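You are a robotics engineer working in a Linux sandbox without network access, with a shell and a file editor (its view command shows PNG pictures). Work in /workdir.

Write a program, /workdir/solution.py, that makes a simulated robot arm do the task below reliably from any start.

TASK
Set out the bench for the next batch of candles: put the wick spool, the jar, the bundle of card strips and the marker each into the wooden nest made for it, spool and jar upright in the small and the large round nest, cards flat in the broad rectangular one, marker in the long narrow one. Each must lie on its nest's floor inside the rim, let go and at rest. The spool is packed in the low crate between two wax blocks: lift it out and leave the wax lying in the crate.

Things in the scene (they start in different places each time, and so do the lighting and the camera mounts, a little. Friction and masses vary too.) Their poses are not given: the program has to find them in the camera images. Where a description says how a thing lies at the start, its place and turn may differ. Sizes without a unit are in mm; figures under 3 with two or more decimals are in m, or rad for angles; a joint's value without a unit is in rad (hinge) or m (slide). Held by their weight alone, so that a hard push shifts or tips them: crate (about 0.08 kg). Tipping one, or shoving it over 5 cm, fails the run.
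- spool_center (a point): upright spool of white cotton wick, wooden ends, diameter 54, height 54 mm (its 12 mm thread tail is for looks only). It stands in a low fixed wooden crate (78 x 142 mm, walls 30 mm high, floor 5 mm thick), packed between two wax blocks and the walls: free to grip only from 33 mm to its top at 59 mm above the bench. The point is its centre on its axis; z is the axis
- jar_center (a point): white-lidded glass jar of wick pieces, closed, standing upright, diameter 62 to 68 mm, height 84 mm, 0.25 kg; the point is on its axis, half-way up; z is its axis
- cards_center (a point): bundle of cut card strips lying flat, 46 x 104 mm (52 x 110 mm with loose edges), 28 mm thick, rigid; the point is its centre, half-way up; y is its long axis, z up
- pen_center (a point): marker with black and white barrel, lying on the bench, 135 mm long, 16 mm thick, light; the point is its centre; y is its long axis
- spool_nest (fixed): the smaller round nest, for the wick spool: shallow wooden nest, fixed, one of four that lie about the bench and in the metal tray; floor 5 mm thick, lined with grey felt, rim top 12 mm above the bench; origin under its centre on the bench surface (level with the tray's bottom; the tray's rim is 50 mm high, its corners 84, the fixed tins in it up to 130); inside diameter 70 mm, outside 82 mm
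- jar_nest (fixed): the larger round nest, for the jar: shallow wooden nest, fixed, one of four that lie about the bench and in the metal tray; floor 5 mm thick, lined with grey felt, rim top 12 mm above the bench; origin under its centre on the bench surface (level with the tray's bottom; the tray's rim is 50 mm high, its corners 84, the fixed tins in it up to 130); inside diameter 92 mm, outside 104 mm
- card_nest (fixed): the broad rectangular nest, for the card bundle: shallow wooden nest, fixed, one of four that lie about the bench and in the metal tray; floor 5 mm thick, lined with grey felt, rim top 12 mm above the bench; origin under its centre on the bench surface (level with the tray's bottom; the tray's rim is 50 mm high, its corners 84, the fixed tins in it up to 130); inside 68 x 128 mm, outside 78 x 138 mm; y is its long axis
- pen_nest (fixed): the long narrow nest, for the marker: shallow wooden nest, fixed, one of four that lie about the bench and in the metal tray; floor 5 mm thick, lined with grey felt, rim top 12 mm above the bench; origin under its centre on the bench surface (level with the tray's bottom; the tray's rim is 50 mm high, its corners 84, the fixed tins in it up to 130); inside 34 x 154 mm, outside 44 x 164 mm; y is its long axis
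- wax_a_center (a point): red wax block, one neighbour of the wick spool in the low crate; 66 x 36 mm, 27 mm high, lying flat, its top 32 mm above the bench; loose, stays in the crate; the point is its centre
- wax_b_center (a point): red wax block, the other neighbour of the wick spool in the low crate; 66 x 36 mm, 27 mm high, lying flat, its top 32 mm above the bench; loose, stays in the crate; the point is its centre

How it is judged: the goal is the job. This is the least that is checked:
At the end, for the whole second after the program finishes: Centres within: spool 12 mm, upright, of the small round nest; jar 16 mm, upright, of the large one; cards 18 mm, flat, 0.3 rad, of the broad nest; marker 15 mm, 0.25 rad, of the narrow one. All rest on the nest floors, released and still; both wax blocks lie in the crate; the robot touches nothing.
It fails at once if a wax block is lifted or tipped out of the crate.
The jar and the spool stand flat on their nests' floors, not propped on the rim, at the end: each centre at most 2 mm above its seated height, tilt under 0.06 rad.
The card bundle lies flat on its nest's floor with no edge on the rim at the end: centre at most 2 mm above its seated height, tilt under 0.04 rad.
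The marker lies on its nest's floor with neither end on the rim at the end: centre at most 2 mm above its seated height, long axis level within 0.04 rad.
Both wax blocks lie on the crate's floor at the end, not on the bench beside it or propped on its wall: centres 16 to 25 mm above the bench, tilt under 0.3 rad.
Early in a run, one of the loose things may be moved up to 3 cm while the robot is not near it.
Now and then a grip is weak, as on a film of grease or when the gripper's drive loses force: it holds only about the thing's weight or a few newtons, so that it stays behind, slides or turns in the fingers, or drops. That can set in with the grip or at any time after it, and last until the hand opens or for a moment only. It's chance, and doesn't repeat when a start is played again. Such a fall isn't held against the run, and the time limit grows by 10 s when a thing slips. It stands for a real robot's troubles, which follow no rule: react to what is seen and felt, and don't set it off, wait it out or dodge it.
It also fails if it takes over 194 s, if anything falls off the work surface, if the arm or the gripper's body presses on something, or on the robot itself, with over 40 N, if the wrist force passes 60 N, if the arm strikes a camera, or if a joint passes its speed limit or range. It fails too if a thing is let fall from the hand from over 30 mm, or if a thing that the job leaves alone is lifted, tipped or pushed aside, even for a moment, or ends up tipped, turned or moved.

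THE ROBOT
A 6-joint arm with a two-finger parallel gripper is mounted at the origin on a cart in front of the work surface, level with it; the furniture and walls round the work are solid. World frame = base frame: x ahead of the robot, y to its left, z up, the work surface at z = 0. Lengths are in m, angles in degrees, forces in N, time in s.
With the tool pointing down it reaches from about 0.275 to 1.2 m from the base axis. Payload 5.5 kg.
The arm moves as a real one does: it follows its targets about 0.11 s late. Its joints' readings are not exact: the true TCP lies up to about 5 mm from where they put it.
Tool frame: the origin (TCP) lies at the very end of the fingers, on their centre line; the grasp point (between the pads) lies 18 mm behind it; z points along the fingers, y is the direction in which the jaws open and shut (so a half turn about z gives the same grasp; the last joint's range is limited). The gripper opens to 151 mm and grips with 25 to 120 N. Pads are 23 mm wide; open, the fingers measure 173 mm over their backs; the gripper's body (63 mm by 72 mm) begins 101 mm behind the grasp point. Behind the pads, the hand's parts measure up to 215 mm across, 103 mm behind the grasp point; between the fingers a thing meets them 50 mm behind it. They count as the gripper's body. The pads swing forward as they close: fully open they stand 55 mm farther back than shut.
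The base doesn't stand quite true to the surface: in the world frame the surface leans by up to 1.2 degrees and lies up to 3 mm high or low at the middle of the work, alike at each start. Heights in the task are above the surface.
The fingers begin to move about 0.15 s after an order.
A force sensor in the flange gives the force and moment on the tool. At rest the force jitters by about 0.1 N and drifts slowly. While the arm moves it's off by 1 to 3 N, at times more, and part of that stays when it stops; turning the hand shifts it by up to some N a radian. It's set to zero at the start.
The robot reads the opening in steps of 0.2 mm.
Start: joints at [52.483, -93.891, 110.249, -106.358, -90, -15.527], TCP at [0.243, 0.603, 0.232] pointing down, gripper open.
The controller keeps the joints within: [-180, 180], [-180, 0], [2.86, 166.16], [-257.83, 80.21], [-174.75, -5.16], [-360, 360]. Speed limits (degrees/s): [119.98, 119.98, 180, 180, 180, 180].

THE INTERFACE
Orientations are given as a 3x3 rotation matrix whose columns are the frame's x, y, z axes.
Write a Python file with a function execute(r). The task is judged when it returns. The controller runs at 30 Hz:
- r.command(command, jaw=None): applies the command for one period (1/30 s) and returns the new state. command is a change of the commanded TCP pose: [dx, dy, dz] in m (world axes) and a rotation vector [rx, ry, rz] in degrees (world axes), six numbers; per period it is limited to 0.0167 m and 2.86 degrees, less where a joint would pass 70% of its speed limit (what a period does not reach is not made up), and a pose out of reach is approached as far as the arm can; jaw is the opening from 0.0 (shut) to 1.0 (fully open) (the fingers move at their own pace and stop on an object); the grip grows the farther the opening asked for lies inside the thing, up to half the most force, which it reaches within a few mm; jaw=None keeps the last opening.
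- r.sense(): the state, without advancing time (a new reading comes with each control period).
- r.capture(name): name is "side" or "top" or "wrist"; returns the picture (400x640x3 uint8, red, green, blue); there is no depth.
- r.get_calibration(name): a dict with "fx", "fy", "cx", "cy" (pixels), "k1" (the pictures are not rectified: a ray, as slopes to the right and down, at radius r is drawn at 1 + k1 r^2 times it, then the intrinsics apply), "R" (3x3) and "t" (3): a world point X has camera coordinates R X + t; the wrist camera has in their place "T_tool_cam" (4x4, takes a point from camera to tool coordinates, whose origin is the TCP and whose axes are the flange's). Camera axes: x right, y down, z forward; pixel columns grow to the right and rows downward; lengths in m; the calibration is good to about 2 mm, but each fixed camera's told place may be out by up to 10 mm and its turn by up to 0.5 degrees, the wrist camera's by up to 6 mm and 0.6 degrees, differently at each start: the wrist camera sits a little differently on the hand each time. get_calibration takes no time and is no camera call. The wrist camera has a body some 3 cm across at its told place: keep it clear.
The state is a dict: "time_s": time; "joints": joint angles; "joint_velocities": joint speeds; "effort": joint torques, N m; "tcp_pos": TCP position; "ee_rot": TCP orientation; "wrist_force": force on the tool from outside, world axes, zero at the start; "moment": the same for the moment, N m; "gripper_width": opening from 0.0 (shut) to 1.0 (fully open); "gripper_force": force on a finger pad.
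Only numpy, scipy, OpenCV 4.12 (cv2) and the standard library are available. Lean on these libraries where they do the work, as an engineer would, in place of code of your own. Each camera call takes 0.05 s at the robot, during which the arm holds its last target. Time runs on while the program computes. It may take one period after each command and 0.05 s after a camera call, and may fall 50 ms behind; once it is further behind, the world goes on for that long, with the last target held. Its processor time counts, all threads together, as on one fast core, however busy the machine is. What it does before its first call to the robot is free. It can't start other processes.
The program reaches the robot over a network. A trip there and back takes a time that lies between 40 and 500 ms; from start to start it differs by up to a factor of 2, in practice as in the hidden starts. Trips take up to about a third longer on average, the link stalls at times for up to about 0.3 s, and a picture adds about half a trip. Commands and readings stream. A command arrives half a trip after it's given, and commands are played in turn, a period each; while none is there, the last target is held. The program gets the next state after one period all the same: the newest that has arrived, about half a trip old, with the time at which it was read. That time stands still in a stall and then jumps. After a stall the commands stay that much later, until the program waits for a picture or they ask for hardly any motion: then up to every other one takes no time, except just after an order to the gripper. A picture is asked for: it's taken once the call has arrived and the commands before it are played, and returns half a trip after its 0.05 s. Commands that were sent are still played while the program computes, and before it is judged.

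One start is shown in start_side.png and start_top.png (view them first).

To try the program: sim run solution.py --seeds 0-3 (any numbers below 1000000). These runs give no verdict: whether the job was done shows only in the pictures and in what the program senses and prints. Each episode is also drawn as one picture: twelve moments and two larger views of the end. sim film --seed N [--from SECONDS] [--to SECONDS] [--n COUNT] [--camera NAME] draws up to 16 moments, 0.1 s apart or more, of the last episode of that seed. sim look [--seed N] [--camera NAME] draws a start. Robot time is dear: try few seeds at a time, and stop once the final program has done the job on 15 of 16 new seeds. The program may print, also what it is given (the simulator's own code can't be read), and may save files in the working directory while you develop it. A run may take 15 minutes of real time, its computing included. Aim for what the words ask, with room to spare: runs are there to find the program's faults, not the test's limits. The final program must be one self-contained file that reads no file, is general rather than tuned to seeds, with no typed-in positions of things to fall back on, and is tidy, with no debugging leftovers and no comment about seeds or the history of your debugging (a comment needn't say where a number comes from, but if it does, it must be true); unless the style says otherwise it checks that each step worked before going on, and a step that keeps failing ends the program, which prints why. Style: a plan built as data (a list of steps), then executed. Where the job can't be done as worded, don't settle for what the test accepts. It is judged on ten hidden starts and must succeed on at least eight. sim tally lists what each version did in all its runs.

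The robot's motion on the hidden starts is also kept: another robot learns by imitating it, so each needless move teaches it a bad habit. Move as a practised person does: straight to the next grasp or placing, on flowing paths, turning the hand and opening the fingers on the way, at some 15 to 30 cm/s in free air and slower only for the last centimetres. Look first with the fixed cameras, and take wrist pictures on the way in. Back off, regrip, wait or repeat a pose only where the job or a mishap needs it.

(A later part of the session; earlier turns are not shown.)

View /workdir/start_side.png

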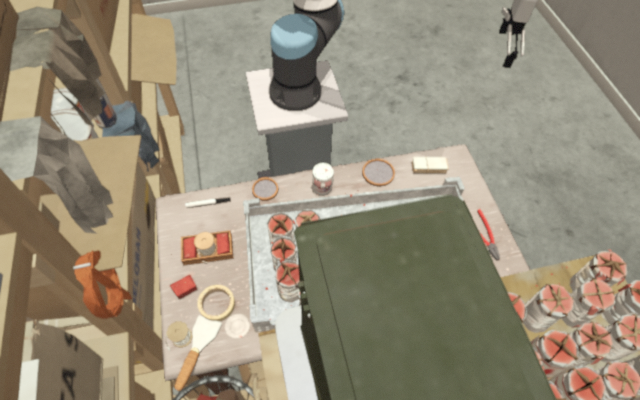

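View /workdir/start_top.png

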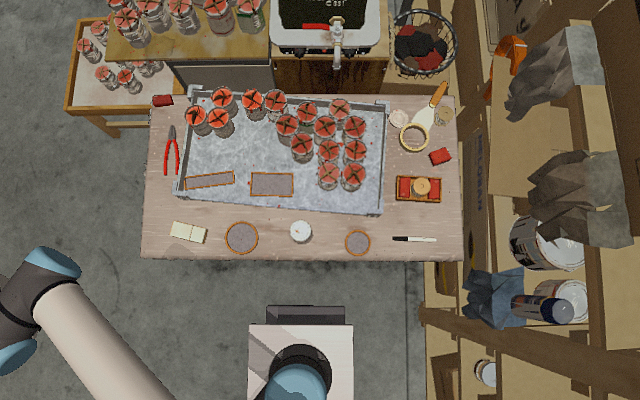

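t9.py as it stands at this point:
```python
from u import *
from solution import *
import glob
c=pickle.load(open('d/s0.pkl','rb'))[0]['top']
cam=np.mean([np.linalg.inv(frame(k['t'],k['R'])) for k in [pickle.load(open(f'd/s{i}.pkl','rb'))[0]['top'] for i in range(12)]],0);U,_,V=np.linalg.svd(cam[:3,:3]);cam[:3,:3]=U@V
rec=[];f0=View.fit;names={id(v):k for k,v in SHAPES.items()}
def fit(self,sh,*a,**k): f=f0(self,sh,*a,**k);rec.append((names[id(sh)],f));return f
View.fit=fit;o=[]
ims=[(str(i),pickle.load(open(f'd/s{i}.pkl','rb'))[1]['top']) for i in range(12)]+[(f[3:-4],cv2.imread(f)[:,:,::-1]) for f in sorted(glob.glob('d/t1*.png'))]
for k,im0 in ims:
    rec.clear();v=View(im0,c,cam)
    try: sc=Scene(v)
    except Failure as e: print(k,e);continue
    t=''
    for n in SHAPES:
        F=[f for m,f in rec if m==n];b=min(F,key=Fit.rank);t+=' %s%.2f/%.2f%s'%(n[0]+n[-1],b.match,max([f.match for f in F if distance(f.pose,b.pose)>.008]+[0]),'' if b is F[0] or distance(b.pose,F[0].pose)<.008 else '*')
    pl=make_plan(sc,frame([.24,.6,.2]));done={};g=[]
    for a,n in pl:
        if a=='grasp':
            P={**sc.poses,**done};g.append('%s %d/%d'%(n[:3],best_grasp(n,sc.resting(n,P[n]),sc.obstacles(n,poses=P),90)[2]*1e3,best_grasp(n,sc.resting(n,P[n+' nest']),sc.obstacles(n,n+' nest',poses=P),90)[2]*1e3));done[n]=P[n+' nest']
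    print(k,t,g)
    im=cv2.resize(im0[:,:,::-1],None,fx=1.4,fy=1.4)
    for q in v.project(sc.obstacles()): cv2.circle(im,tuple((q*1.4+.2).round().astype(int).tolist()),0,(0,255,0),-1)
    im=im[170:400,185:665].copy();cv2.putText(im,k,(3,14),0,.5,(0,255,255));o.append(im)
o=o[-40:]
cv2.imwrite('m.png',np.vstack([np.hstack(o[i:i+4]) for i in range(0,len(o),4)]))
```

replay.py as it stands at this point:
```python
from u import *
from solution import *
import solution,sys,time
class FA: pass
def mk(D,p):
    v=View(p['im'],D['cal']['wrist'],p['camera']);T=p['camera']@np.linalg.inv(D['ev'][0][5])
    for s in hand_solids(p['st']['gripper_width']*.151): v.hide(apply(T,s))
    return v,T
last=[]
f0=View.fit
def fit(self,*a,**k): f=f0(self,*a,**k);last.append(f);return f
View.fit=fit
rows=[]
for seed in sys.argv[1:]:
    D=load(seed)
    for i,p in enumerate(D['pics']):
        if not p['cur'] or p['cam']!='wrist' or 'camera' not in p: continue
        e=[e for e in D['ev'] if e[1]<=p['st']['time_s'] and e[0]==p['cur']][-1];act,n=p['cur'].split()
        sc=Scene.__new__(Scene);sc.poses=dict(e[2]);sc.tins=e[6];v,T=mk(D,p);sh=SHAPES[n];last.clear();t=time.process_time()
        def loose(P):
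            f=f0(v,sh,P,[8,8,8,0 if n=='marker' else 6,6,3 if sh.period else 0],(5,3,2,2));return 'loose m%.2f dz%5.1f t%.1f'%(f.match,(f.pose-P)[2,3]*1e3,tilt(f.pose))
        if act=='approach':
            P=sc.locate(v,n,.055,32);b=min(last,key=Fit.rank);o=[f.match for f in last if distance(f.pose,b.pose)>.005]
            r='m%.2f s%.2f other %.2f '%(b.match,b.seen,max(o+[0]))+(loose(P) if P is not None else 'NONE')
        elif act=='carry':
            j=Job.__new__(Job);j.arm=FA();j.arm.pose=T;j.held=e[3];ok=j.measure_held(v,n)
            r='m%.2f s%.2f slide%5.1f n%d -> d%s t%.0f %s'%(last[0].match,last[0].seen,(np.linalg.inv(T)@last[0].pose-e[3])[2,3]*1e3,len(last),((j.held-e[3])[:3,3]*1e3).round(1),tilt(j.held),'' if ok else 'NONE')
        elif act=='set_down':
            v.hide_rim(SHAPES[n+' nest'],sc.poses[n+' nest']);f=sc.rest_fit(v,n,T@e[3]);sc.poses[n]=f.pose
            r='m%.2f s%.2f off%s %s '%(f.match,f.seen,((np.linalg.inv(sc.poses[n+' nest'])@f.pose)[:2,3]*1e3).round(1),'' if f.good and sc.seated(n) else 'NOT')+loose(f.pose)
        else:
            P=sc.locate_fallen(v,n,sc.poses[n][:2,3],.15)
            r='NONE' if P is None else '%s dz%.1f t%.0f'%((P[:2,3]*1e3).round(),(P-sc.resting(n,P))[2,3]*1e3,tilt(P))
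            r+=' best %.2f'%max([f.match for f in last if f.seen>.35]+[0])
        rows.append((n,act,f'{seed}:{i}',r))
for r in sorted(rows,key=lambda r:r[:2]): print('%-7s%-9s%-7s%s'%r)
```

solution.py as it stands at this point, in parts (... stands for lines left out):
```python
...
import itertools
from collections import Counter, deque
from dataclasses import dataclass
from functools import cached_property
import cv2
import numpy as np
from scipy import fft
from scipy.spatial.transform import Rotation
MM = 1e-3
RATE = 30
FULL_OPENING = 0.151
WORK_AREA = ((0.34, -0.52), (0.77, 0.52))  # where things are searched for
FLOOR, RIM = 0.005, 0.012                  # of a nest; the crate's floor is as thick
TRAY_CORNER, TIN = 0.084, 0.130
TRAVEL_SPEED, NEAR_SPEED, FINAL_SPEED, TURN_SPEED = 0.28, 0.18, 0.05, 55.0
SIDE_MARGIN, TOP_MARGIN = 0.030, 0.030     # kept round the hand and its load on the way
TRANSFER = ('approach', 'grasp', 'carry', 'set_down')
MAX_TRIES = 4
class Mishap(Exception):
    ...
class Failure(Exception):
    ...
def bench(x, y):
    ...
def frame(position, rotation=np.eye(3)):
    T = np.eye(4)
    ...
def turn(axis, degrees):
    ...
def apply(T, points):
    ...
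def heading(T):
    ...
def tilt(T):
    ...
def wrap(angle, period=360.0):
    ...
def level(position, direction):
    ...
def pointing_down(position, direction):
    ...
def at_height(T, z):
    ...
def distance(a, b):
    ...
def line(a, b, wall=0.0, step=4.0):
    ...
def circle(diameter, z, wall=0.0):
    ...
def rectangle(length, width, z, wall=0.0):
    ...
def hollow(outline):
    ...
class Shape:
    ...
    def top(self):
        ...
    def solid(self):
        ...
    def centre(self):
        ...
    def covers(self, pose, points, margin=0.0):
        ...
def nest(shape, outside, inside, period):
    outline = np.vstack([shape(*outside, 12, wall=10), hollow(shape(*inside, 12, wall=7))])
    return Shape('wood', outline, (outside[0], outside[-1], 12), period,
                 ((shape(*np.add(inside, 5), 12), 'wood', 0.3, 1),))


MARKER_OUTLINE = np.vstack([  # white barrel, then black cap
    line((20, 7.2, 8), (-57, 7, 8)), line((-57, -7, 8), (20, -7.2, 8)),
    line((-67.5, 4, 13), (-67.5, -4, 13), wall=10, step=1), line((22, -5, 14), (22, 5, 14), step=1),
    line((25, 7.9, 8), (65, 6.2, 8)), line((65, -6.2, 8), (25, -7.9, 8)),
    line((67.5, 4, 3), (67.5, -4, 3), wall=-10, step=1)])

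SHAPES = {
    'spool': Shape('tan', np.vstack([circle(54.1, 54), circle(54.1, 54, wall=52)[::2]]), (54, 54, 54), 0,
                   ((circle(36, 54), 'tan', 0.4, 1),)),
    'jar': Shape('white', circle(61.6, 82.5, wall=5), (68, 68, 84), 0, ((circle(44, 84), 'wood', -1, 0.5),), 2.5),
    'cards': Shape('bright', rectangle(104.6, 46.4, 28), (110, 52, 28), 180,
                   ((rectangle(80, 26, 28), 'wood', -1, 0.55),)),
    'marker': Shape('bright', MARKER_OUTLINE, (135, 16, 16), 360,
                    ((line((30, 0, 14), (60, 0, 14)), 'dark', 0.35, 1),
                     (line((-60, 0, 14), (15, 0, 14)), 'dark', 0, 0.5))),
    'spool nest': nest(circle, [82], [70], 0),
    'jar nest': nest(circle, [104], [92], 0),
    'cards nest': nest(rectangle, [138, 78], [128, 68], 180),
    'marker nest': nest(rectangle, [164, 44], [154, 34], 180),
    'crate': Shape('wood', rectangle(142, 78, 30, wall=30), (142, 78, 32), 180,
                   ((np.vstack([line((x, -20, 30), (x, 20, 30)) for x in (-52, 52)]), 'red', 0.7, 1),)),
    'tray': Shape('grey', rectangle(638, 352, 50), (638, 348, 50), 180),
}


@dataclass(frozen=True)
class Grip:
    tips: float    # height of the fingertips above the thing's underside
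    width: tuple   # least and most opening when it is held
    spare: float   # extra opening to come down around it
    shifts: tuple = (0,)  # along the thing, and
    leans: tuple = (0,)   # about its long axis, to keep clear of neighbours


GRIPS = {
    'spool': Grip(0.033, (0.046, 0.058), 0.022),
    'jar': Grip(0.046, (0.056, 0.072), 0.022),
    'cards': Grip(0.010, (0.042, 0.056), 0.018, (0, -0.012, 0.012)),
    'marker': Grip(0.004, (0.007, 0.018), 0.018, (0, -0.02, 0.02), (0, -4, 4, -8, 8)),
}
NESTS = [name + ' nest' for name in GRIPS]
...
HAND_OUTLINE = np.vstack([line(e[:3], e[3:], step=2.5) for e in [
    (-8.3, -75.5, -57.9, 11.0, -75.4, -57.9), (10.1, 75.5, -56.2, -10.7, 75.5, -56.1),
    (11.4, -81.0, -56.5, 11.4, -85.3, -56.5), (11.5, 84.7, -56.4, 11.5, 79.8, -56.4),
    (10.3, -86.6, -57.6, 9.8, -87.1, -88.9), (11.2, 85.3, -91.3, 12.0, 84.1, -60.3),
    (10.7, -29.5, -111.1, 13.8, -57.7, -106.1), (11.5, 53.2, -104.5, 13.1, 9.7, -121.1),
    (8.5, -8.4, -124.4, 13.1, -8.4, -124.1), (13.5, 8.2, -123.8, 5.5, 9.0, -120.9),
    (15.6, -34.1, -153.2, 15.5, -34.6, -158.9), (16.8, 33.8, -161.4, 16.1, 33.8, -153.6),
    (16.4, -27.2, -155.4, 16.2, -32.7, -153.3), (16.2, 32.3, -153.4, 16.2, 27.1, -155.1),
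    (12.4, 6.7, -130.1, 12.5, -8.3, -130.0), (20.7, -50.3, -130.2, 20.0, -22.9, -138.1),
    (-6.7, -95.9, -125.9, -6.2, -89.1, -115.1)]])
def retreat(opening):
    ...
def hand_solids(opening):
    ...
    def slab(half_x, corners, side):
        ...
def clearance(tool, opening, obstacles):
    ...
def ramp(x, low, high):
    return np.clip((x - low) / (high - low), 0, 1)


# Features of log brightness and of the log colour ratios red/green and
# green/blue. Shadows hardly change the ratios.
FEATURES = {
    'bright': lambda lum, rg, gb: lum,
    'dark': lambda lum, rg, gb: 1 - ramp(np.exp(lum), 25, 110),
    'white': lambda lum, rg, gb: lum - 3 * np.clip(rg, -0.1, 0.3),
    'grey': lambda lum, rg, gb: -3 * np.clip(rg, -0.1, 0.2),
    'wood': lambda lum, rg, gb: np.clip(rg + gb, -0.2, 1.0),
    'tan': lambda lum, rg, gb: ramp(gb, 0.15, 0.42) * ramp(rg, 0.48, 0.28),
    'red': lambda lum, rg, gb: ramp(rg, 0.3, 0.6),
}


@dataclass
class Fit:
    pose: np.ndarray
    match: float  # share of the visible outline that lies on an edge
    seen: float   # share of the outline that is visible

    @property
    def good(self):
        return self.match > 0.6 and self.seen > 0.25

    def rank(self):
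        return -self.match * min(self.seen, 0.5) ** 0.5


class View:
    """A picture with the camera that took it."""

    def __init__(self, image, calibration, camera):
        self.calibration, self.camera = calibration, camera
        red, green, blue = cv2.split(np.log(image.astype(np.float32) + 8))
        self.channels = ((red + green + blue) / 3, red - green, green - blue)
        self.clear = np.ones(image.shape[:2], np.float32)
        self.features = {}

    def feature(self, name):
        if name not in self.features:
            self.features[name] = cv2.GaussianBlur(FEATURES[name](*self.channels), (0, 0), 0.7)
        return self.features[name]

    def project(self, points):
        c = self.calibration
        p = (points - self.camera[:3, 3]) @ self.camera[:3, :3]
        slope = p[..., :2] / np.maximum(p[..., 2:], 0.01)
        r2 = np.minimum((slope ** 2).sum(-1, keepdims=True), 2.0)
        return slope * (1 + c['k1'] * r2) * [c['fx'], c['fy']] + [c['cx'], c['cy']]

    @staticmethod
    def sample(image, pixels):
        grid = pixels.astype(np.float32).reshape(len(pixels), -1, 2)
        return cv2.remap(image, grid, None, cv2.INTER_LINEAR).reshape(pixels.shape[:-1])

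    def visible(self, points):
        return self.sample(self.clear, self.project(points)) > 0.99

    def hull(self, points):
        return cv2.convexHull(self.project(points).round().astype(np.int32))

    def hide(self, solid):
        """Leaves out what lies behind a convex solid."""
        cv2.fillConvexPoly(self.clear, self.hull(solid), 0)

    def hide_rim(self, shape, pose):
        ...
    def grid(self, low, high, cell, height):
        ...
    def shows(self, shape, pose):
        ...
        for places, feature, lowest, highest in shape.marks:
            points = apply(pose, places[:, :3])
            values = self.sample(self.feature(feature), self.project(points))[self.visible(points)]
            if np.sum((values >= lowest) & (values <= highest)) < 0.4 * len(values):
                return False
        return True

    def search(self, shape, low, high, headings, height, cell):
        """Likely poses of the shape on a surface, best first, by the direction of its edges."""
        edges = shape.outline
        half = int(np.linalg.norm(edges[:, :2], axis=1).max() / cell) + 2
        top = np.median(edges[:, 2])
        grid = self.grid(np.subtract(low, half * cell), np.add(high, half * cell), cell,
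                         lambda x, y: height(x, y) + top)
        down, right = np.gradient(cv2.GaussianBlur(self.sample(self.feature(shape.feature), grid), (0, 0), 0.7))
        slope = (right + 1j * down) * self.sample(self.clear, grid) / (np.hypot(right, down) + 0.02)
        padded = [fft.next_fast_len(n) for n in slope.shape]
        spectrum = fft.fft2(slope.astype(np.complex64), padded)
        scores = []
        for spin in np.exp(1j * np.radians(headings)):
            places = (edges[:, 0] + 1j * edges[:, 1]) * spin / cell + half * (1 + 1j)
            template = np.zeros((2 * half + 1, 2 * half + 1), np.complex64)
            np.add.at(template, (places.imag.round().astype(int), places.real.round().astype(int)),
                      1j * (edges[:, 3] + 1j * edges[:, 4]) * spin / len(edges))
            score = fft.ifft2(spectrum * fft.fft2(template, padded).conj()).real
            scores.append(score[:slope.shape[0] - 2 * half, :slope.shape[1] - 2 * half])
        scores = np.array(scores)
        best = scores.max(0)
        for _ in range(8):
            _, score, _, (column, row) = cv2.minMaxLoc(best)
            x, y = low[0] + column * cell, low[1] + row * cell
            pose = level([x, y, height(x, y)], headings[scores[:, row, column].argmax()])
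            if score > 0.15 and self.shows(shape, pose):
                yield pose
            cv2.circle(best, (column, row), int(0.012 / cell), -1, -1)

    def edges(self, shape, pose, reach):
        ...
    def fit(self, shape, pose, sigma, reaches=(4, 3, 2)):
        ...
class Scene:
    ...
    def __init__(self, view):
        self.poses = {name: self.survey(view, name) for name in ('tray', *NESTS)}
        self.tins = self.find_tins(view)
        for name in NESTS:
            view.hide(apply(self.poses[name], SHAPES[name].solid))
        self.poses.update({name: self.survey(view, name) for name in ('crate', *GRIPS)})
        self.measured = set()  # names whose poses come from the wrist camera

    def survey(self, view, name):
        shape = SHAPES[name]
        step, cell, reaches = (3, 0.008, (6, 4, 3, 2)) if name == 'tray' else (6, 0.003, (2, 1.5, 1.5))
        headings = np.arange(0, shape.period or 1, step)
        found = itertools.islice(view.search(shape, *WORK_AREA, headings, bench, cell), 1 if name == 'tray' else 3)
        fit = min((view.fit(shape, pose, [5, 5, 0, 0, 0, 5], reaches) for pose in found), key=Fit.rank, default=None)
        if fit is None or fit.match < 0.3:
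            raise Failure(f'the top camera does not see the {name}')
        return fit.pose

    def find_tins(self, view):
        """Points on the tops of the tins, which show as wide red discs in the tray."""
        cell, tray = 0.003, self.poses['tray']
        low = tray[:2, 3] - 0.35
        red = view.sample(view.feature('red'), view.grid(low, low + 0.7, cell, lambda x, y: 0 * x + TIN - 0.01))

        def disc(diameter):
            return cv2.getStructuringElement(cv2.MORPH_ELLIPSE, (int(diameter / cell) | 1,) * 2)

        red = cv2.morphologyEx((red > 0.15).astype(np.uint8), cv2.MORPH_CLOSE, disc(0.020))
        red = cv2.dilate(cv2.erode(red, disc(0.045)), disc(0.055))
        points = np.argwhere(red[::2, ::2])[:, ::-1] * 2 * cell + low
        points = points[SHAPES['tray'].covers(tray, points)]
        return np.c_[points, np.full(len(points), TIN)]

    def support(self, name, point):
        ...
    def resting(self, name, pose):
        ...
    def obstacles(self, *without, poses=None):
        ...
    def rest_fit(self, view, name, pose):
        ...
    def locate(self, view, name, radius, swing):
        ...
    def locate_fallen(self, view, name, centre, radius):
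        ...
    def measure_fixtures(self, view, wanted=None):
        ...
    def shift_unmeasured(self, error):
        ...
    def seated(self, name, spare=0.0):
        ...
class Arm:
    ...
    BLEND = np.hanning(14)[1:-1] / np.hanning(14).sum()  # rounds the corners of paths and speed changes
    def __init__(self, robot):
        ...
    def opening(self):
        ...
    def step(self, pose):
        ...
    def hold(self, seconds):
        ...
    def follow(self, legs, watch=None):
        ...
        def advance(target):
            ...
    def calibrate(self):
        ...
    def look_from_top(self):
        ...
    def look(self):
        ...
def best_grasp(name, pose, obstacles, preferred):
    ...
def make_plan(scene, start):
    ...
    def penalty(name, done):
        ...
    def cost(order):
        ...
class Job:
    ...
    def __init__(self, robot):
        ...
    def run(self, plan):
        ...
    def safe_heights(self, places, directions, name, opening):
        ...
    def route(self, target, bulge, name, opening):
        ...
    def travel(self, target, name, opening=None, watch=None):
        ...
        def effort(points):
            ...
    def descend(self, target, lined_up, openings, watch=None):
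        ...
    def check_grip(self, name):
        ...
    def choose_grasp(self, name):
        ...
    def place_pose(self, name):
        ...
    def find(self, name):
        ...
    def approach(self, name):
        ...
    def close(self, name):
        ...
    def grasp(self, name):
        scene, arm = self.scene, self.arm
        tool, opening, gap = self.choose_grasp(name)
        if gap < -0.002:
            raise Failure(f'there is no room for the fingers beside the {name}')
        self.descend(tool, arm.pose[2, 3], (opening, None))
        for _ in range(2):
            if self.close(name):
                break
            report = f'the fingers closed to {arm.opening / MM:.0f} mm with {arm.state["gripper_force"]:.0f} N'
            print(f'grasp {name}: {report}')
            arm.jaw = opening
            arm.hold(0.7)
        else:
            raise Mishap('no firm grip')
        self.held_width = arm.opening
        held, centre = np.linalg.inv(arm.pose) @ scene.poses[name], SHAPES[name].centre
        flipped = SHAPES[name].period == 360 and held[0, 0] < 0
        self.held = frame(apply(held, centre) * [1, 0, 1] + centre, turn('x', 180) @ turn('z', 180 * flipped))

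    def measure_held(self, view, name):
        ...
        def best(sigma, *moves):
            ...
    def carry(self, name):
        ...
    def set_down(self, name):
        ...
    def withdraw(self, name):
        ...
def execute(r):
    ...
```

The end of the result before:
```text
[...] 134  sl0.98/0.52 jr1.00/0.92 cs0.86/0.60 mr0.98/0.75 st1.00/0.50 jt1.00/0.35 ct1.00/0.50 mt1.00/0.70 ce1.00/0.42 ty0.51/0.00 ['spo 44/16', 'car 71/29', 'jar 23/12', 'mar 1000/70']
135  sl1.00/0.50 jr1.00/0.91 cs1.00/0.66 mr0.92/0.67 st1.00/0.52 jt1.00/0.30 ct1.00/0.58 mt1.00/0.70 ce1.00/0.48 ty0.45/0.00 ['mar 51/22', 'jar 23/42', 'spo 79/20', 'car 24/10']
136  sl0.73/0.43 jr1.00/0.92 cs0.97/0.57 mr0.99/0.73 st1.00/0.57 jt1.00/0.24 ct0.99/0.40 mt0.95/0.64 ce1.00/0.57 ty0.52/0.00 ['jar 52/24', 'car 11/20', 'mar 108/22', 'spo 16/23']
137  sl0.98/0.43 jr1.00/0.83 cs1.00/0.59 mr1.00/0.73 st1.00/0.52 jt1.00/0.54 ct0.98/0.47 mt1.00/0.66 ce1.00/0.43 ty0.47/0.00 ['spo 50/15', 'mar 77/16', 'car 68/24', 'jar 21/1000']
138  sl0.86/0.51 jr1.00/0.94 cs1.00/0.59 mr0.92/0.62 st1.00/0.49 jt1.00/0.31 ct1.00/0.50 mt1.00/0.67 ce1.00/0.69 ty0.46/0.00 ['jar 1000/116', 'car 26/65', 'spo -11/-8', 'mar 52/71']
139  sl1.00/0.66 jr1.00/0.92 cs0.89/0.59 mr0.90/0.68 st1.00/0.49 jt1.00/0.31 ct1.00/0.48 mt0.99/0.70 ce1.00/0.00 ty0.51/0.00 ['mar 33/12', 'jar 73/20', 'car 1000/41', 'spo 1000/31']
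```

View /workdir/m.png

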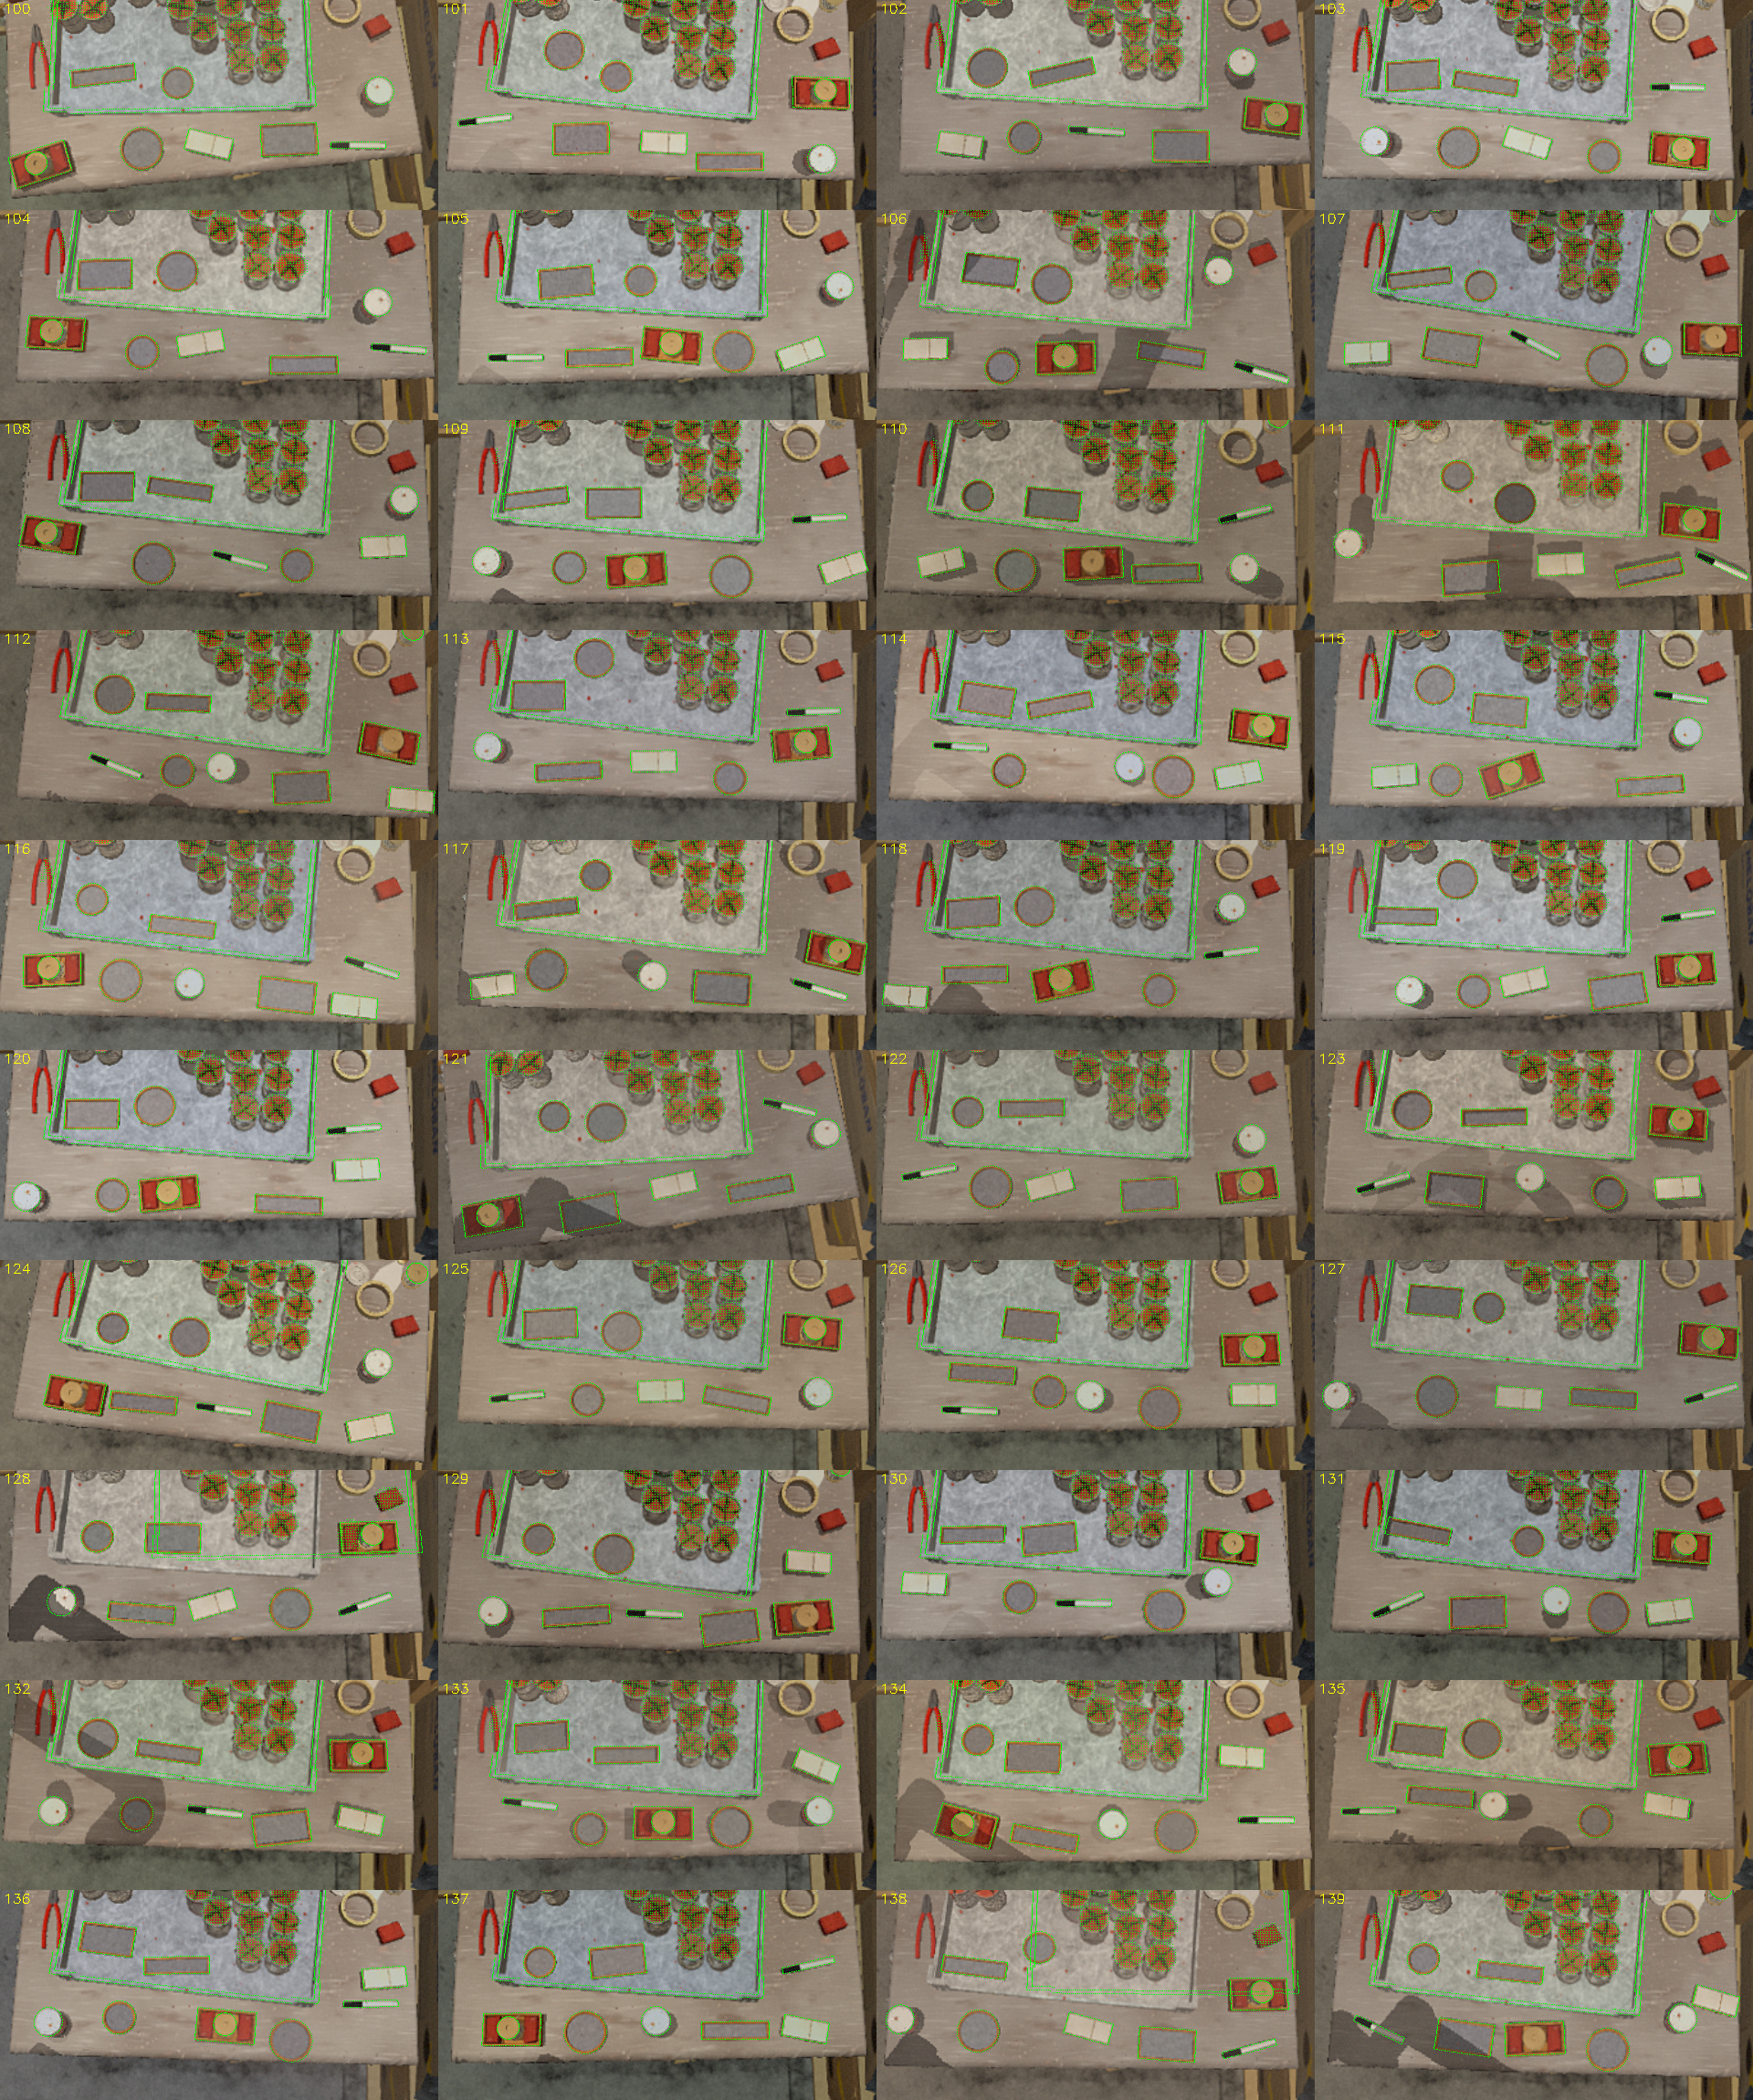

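```bash
cd /workdir; python3 - <<'E'
exec(open('ed.py').read())
between("    def survey(","    def find_tins",'''    @staticmethod
    def survey(view, name, area=WORK_AREA):
        shape = SHAPES[name]
        step, cell, reaches = (2, 0.007, (6, 4, 3, 2)) if name == 'tray' else (6, 0.003, (2, 1.5, 1.5))
        for pose in view.search(shape, *area, np.arange(0, shape.period or 1, step), bench, cell):
            fit = view.fit(shape, pose, [5, 5, 0, 0, 0, 5], reaches)
            if fit.match > (0.25 if name == 'tray' else 0.55):
                return fit.pose
        raise Failure(f'the top camera does not see the {name}')

''')
rep("""for name in ('crate', *GRIPS)})
""","""for name in ('crate', 'jar', 'cards', 'marker')})
        self.poses['spool'] = self.survey(view, 'spool', self.poses['crate'][:2, 3] + [[-0.03], [0.03]])
""")
rep("'grey': lambda lum, rg, gb: -3 * np.clip(rg, -0.1, 0.2),","'grey': lambda lum, rg, gb: -8 * cv2.medianBlur(np.clip(rg, -0.1, 0.2), 5),")
rep("(0, -0.012, 0.012))","(0, -0.012, 0.012, -0.024, 0.024))")
rep("(0, -0.02, 0.02), (0,","(0, -0.016, 0.016, -0.032, 0.032), (0,")
rep("if gap < -0.002:","if gap < -0.005:")
rep("""            if score > 0.15 and self.shows(shape, pose):
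""","""            if score > least and self.shows(shape, pose):
                self.dbg = getattr(self, 'dbg', []) + [(shape.size, round(score, 2), round(x, 3), round(y, 3))]
""")
rep("headings, height, cell):","headings, height, cell, least=0.15):")
save()
s=open('t9.py').read()
s=s.replace("    print(k,t,g)","    print(k,[d[1] for d in v.dbg],sc.poses['tray'][:2,3].round(2),round(min(rec,key=lambda r:r[0]!='tray')[1].match,2),g)")
open('t9.py','w').write(s)
s=open('replay.py').read()
s=s.replace("        rows.append","        if act in('find','approach'): r+=str([d[1] for d in getattr(v,'dbg',[])])\n        rows.append")
open('replay.py','w').write(s)
E
python3 t9.py; python3 replay.py 2 3 4 5 6 | grep -e find -e approach
```

```text
0 [0.49, 0.89, 0.9, 0.69, 0.55, 0.89, 0.9, 0.83, 0.83, 0.89] [0.67 0.04] 0.45 ['mar 45/17', 'car 53/21', 'jar 23/16', 'spo 88/40']
1 [0.59, 0.9, 0.88, 0.76, 0.64, 0.84, 0.91, 0.82, 0.85, 0.9] [0.7  0.08] 0.53 ['mar 95/44', 'spo 1000/21', 'car 19/53', 'jar 17/18']
2 [0.58, 0.9, 0.66, 0.66, 0.7, 0.9, 0.92, 0.78, 0.86, 0.88] [0.69 0.06] 0.54 ['car 19/20', 'mar 10/32', 'spo 21/18', 'jar 1000/14']
3 [0.53, 0.89, 0.81, 0.87, 0.78, 0.9, 0.87, 0.82, 0.79, 0.86] [0.68 0.05] 0.55 ['jar 56/31', 'mar 59/25', 'car 87/19', 'spo 15/52']
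4 [0.59, 0.89, 0.79, 0.85, 0.48, 0.88, 0.93, 0.82, 0.8, 0.9] [0.66 0.07] 0.48 ['spo 60/16', 'car 36/18', 'mar 11/57', 'jar 85/16']
5 [0.64, 0.78, 0.76, 0.72, 0.58, 0.89, 0.93, 0.68, 0.77, 0.9] [0.67 0.06] 0.39 ['mar 47/15', 'jar 51/1000', 'car 19/16', 'spo 1000/12']
6 [0.55, 0.84, 0.88, 0.6, 0.72, 0.89, 0.91, 0.79, 0.79, 0.89] [0.69 0.06] 0.53 ['spo 52/21', 'mar 18/15', 'car 39/10', 'jar 1000/1000']
7 [0.62, 0.91, 0.86, 0.71, 0.6, 0.86, 0.92, 0.75, 0.81, 0.91] [0.69 0.07] 0.49 ['spo 53/14', 'car 5/13', 'mar 16/28', 'jar 53/1000']
8 [0.62, 0.79, 0.85, 0.82, 0.61, 0.88, 0.92, 0.77, 0.83, 0.9] [0.66 0.08] 0.55 ['spo 51/35', 'mar 29/31', 'car 30/35', 'jar 34/40']
9 [0.59, 0.86, 0.79, 0.6, 0.47, 0.88, 0.9, 0.8, 0.84, 0.88] [0.69 0.03] 0.49 ['jar 60/88', 'spo 117/14', 'car 10/10', 'mar 12/23']
10 [0.56, 0.87, 0.84, 0.81, 0.7, 0.89, 0.89, 0.79, 0.81, 0.87] [0.68 0.08] 0.53 ['car 38/5', 'mar 55/26', 'spo 22/44', 'jar 99/16']
11 [0.52, 0.86, 0.89, 0.84, 0.68, 0.9, 0.9, 0.82, 0.85, 0.87] [0.66 0.05] 0.46 ['jar 49/26', 'mar 72/29', 'car 104/57', 'spo 13/19']
100 [0.58, 0.81, 0.8, 0.79, 0.66, 0.87, 0.92, 0.75, 0.83, 0.9] [0.66 0.09] 0.56 ['spo 63/20', 'jar 1000/90', 'car 21/7', 'mar 85/47']
101 [0.59, 0.82, 0.68, 0.86, 0.54, 0.88, 0.91, 0.79, 0.84, 0.89] [0.67 0.06] 0.51 ['mar 24/41', 'spo 76/21', 'car 19/29', 'jar 1000/11']
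102 [0.5, 0.9, 0.7, 0.87, 0.71, 0.86, 0.91, 0.79, 0.82, 0.85] [0.68 0.04] 0.54 ['car 41/13', 'spo 44/32', 'mar 20/29', 'jar 61/29']
103 [0.58, 0.9, 0.8, 0.74, 0.57, 0.91, 0.9, 0.76, 0.83, 0.86] [0.66 0.07] 0.52 ['jar 44/1000', 'spo 104/19', 'mar 85/27', 'car 13/19']
104 [0.52, 0.91, 0.87, 0.85, 0.7, 0.87, 0.89, 0.78, 0.8, 0.91] [0.69 0.04] 0.43 ['spo 15/47', 'mar 26/49', 'jar 88/22', 'car 18/19']
105 [0.58, 0.86, 0.88, 0.72, 0.54, 0.91, 0.92, 0.78, 0.86, 0.87] [0.69 0.05] 0.53 ['mar 71/68', 'spo 19/22', 'jar 1000/17', 'car 38/15']
106 [0.53, 0.9, 0.78, 0.7, 0.77, 0.91, 0.93, 0.83, 0.87, 0.87] [0.67 0.08] 0.44 ['car 19/22', 'mar 127/11', 'jar 39/30', 'spo 30/64']
107 [0.6, 0.81, 0.89, 0.68, 0.67, 0.86, 0.93, 0.79, 0.82, 0.9] [0.68 0.04] 0.51 ['car 57/44', 'jar 22/15', 'spo 1000/14', 'mar 13/18']
108 [0.54, 0.9, 0.89, 0.85, 0.59, 0.86, 0.91, 0.78, 0.82, 0.89] [0.68 0.04] 0.5 ['spo 22/12', 'jar 1000/1000', 'mar 30/34', 'car 111/11']
109 [0.51, 0.89, 0.87, 0.85, 0.68, 0.89, 0.9, 0.82, 0.79, 0.87] [0.66 0.07] 0.5 ['jar 37/20', 'car 63/21', 'spo 29/37', 'mar 1000/19']
110 [0.58, 0.84, 0.88, 0.67, 0.7, 0.89, 0.91, 0.83, 0.84, 0.9] [0.67 0.06] 0.57 ['car 29/12', 'mar 45/13', 'jar 87/125', 'spo 14/16']
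111 [0.5, 0.89, 0.87, 0.73, 0.65, 0.86, 0.9, 0.8, 0.86, 0.89] [0.66 0.04] 0.46 ['jar 49/18', 'car 17/60', 'mar 23/28', 'spo 98/13']
112 [0.58, 0.86, 0.71, 0.85, 0.53, 0.88, 0.91, 0.83, 0.85, 0.89] [0.67 0.03] 0.52 ['mar 39/43', 'car 41/10', 'spo 122/24', 'jar 14/28']
113 [0.54, 0.86, 0.85, 0.86, 0.55, 0.88, 0.9, 0.71, 0.83, 0.88] [0.69 0.06] 0.54 ['jar 26/15', 'spo 89/21', 'mar 12/67', 'car 14/12']
114 [0.56, 0.85, 0.9, 0.64, 0.6, 0.86, 0.92, 0.76, 0.78, 0.89] [0.68 0.05] 0.5 ['mar 12/26', 'spo 1000/42', 'jar 20/14', 'car 28/18']
115 [0.55, 0.87, 0.69, 0.71, 0.61, 0.87, 0.92, 0.76, 0.82, 0.78] [0.67 0.05] 0.52 ['car 42/21', 'mar 15/32', 'jar 83/13', 'spo 29/53']
116 [0.58, 0.84, 0.89, 0.81, 0.7, 0.86, 0.92, 0.77, 0.76, 0.89] [0.67 0.08] 0.49 ['spo 23/29', 'car 44/11', 'mar 103/19', 'jar 31/103']
117 [0.52, 0.86, 0.84, 0.82, 0.71, 0.87, 0.89, 0.84, 0.86, 0.87] [0.68 0.04] 0.51 ['car 55/14', 'spo 1000/21', 'mar 26/21', 'jar 28/42']
118 [0.58, 0.89, 0.74, 0.73, 0.6, 0.9, 0.93, 0.85, 0.83, 0.89] [0.67 0.06] 0.54 ['car 65/14', 'jar 54/48', 'spo 22/11', 'mar 64/37']
119 [0.56, 0.89, 0.7, 0.8, 0.43, 0.88, 0.89, 0.74, 0.82, 0.87] [0.67 0.08] 0.56 ['jar 66/16', 'spo 126/49', 'car 19/11', 'mar 62/13']
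120 [0.56, 0.89, 0.83, 0.86, 0.62, 0.91, 0.91, 0.75, 0.79, 0.82] [0.69 0.08] 0.47 ['jar 76/38', 'mar 47/49', 'car 74/14', 'spo 43/57']
121 [0.54, 0.79, 0.63, 0.68, 0.64, 0.87, 0.9, 0.8, 0.84, 0.89] [0.66 0.1 ] 0.49 ['spo 52/14', 'mar 30/26', 'jar 1000/14', 'car 7/55']
122 [0.56, 0.86, 0.89, 0.76, 0.67, 0.88, 0.91, 0.79, 0.83, 0.88] [0.69 0.08] 0.44 ['mar 12/42', 'jar 17/81', 'car 22/17', 'spo 1000/27']
123 [0.53, 0.87, 0.88, 0.86, 0.64, 0.88, 0.9, 0.82, 0.86, 0.91] [0.69 0.06] 0.5 ['mar 44/31', 'spo 85/12', 'car 67/58', 'jar 18/17']
124 [0.57, 0.86, 0.62, 0.84, 0.85, 0.89, 0.91, 0.79, 0.81, 0.9] [0.66 0.03] 0.5 ['spo 51/13', 'car 39/10', 'jar 72/25', 'mar 33/57']
125 [0.6, 0.88, 0.75, 0.72, 0.79, 0.86, 0.92, 0.74, 0.82, 0.89] [0.69 0.04] 0.45 ['mar 61/18', 'jar 75/15', 'spo 88/51', 'car 16/15']
126 [0.6, 0.9, 0.9, 0.82, 0.69, 0.89, 0.92, 0.8, 0.82, 0.9] [0.69 0.09] 0.44 ['mar 41/12', 'spo 1000/17', 'jar 29/29', 'car 27/39']
127 [0.53, 0.87, 0.88, 0.79, 0.69, 0.86, 0.91, 0.8, 0.77, 0.88] [0.69 0.05] 0.43 ['jar 67/67', 'mar 46/14', 'spo 1000/21', 'car 35/3']
128 [0.48, 0.88, 0.88, 0.81, 0.83, 0.89, 0.9, 0.79, 0.83, 0.87] [0.69 0.07] 0.44 ['jar 42/16', 'mar 67/72', 'car 21/28', 'spo 107/18']
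129 [0.53, 0.89, 0.82, 0.84, 0.64, 0.88, 0.91, 0.83, 0.82, 0.91] [0.67 0.05] 0.44 ['jar 54/11', 'mar 27/52', 'car 42/19', 'spo 93/21']
130 [0.55, 0.89, 0.85, 0.71, 0.63, 0.89, 0.91, 0.78, 0.82, 0.87] [0.69 0.08] 0.48 ['car 5/23', 'jar 21/19', 'spo 83/17', 'mar 32/23']
131 [0.62, 0.79, 0.77, 0.85, 0.66, 0.88, 0.92, 0.83, 0.83, 0.9] [0.69 0.04] 0.47 ['mar 51/18', 'spo 81/17', 'jar 20/15', 'car 42/53']
132 [0.59, 0.89, 0.74, 0.76, 0.6, 0.88, 0.93, 0.83, 0.86, 0.91] [0.69 0.07] 0.44 ['jar 57/29', 'mar 25/26', 'car 63/18', 'spo 81/37']
133 [0.59, 0.9, 0.86, 0.7, 0.57, 0.89, 0.92, 0.83, 0.84, 0.9] [0.67 0.06] 0.53 ['mar 16/15', 'spo 20/44', 'jar 114/11', 'car 132/11']
134 [0.55, 0.81, 0.87, 0.79, 0.77, 0.86, 0.92, 0.82, 0.81, 0.91] [0.66 0.04] 0.41 ['spo 44/16', 'car 75/29', 'jar 23/12', 'mar 1000/70']
135 [0.57, 0.8, 0.69, 0.68, 0.74, 0.86, 0.89, 0.8, 0.85, 0.9] [0.7  0.05] 0.46 ['mar 50/22', 'jar 23/42', 'spo 78/21', 'car 24/21']
136 [0.58, 0.9, 0.86, 0.65, 0.59, 0.89, 0.91, 0.8, 0.81, 0.8] [0.69 0.06] 0.47 ['jar 53/24', 'car 11/20', 'mar 108/21', 'spo 16/23']
137 [0.6, 0.86, 0.88, 0.77, 0.71, 0.89, 0.92, 0.79, 0.83, 0.9] [0.69 0.06] 0.49 ['spo 51/14', 'mar 79/16', 'car 68/24', 'jar 22/1000']
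138 [0.48, 0.87, 0.89, 0.75, 0.73, 0.87, 0.9, 0.76, 0.82, 0.87] [0.67 0.06] 0.51 ['jar 46/45', 'car 10/10', 'spo 1000/39', 'mar 52/19']
139 [0.54, 0.86, 0.85, 0.68, 0.75, 0.89, 0.92, 0.83, 0.81, 0.84] [0.66 0.05] 0.54 ['mar 34/12', 'jar 73/19', 'car 1000/41', 'spo 22/31']
cards  approach 2:2    m1.00 s1.00 other 0.53 loose m1.00 dz -0.9 t2.4[0.84, 0.49, 0.47]
cards  approach 2:6    m0.99 s1.00 other 0.74 loose m0.99 dz -1.4 t2.2[0.87, 0.68, 0.58]
cards  approach 2:10   m0.99 s1.00 other 0.69 loose m0.99 dz -1.7 t2.4[0.86, 0.71, 0.58]
cards  approach 4:5    m0.87 s0.94 other 0.57 loose m0.93 dz -0.8 t2.5[0.77, 0.5, 0.4]
cards  approach 5:8    m0.98 s0.91 other 0.72 loose m0.98 dz -0.3 t2.1[0.77, 0.43, 0.41]
cards  approach 5:12   m0.78 s0.96 other 0.70 loose m0.94 dz -0.2 t2.5[0.73, 0.53, 0.4]
cards  find     2:5    [586.  98.] dz-0.1 t0 best 1.00[0.87, 0.59, 0.58, 0.85, 0.58, 0.51]
cards  find     2:9    [586.  98.] dz-0.1 t0 best 1.00[0.9, 0.59, 0.55, 0.89, 0.59, 0.53]
cards  find     5:11   [ 406. -171.] dz-0.0 t0 best 0.99[0.83, 0.59, 0.56, 0.78, 0.6, 0.56]
jar    approach 2:19   m1.00 s1.00 other 0.44 loose m1.00 dz  0.0 t4.4[0.93, 0.38, 0.38]
jar    approach 3:2    m0.88 s1.00 other 0.54 loose m0.94 dz  4.5 t3.8[0.72, 0.38, 0.36]
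jar    approach 3:4    m0.79 s0.88 other 0.68 loose m1.00 dz  6.1 t3.1[0.81, 0.41, 0.33]
jar    approach 3:9    m0.80 s1.00 other 0.45 loose m0.81 dz -3.8 t5.3[0.52, 0.39, 0.38]
jar    approach 3:12   m0.67 s1.00 other 0.58 loose m0.62 dz -7.8 t2.3[0.58, 0.46, 0.39]
jar    approach 4:11   m0.94 s1.00 other 0.38 loose m0.94 dz  0.4 t1.7[0.86, 0.29, 0.28]
jar    approach 4:16   m0.52 s1.00 other 0.47 NONE[0.71, 0.35, 0.32]
jar    approach 4:18   m0.56 s1.00 other 0.52 NONE[0.53, 0.47, 0.45]
jar    approach 4:20   m0.52 s1.00 other 0.39 NONE[0.54, 0.43, 0.35]
jar    approach 5:5    m1.00 s1.00 other 0.38 loose m1.00 dz -0.4 t1.5[0.88, 0.38, 0.35]
jar    find     3:3    [419. 353.] dz0.0 t0 best 1.00[0.84, 0.74, 0.54, 0.8, 0.72, 0.51]
jar    find     3:7    NONE best 0.48[0.67, 0.5, 0.5, 0.69, 0.48, 0.48]
jar    find     3:10   [ 747. -340.] dz-0.0 t0 best 0.77[0.56, 0.54, 0.5, 0.58, 0.47, 0.47]
jar    find     4:14   [642. 283.] dz0.0 t0 best 1.00[0.72, 0.66, 0.57, 0.87, 0.61, 0.49]
jar    find     4:17   NONE best 0.44[0.56, 0.48, 0.48, 0.55, 0.48, 0.47]
jar    find     4:19   NONE best 0.51[0.53, 0.47, 0.46, 0.54, 0.46, 0.45]
marker approach 2:13   m1.00 s0.77 other 0.58 loose m1.00 dz  1.4 t0.7[0.85, 0.47, 0.46]
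marker approach 4:8    m0.98 s0.74 other 0.60 loose m0.98 dz  2.2 t1.6[0.7, 0.37]
marker approach 5:2    m1.00 s0.89 other 0.70 loose m1.00 dz  1.1 t1.2[0.72, 0.43, 0.42]
marker approach 6:5    m1.00 s0.89 other 0.71 loose m1.00 dz  1.5 t0.8[0.78, 0.44, 0.38]
marker approach 6:9    m1.00 s0.99 other 0.65 loose m1.00 dz  2.2 t0.4[0.87, 0.47]
marker approach 6:11   m1.00 s0.98 other 0.60 loose m1.00 dz  2.5 t0.6[0.86, 0.48]
marker approach 6:13   m0.99 s0.98 other 0.66 loose m0.98 dz  1.9 t0.3[0.83, 0.47]
marker find     6:8    [ 412. -187.] dz0.0 t0 best 0.97[0.85, 0.52, 0.88, 0.48]
marker find     6:10   [ 411. -188.] dz-0.0 t0 best 0.96[0.86, 0.49, 0.46, 0.84, 0.47]
marker find     6:12   [ 411. -189.] dz0.0 t0 best 0.97[0.87, 0.46, 0.78]
spool  approach 2:16   m0.94 s1.00 other 0.25 loose m0.94 dz  0.2 t0.2[0.91, 0.49, 0.36]
spool  approach 4:2    m0.95 s1.00 other 0.27 loose m0.95 dz  0.1 t0.4[0.92, 0.49, 0.4]
spool  approach 5:15   m0.92 s1.00 other 0.28 loose m0.91 dz -0.5 t0.4[0.89, 0.47, 0.41]
spool  approach 6:2    m0.93 s1.00 other 0.24 loose m0.93 dz  0.4 t0.3[0.9, 0.46, 0.46]
```

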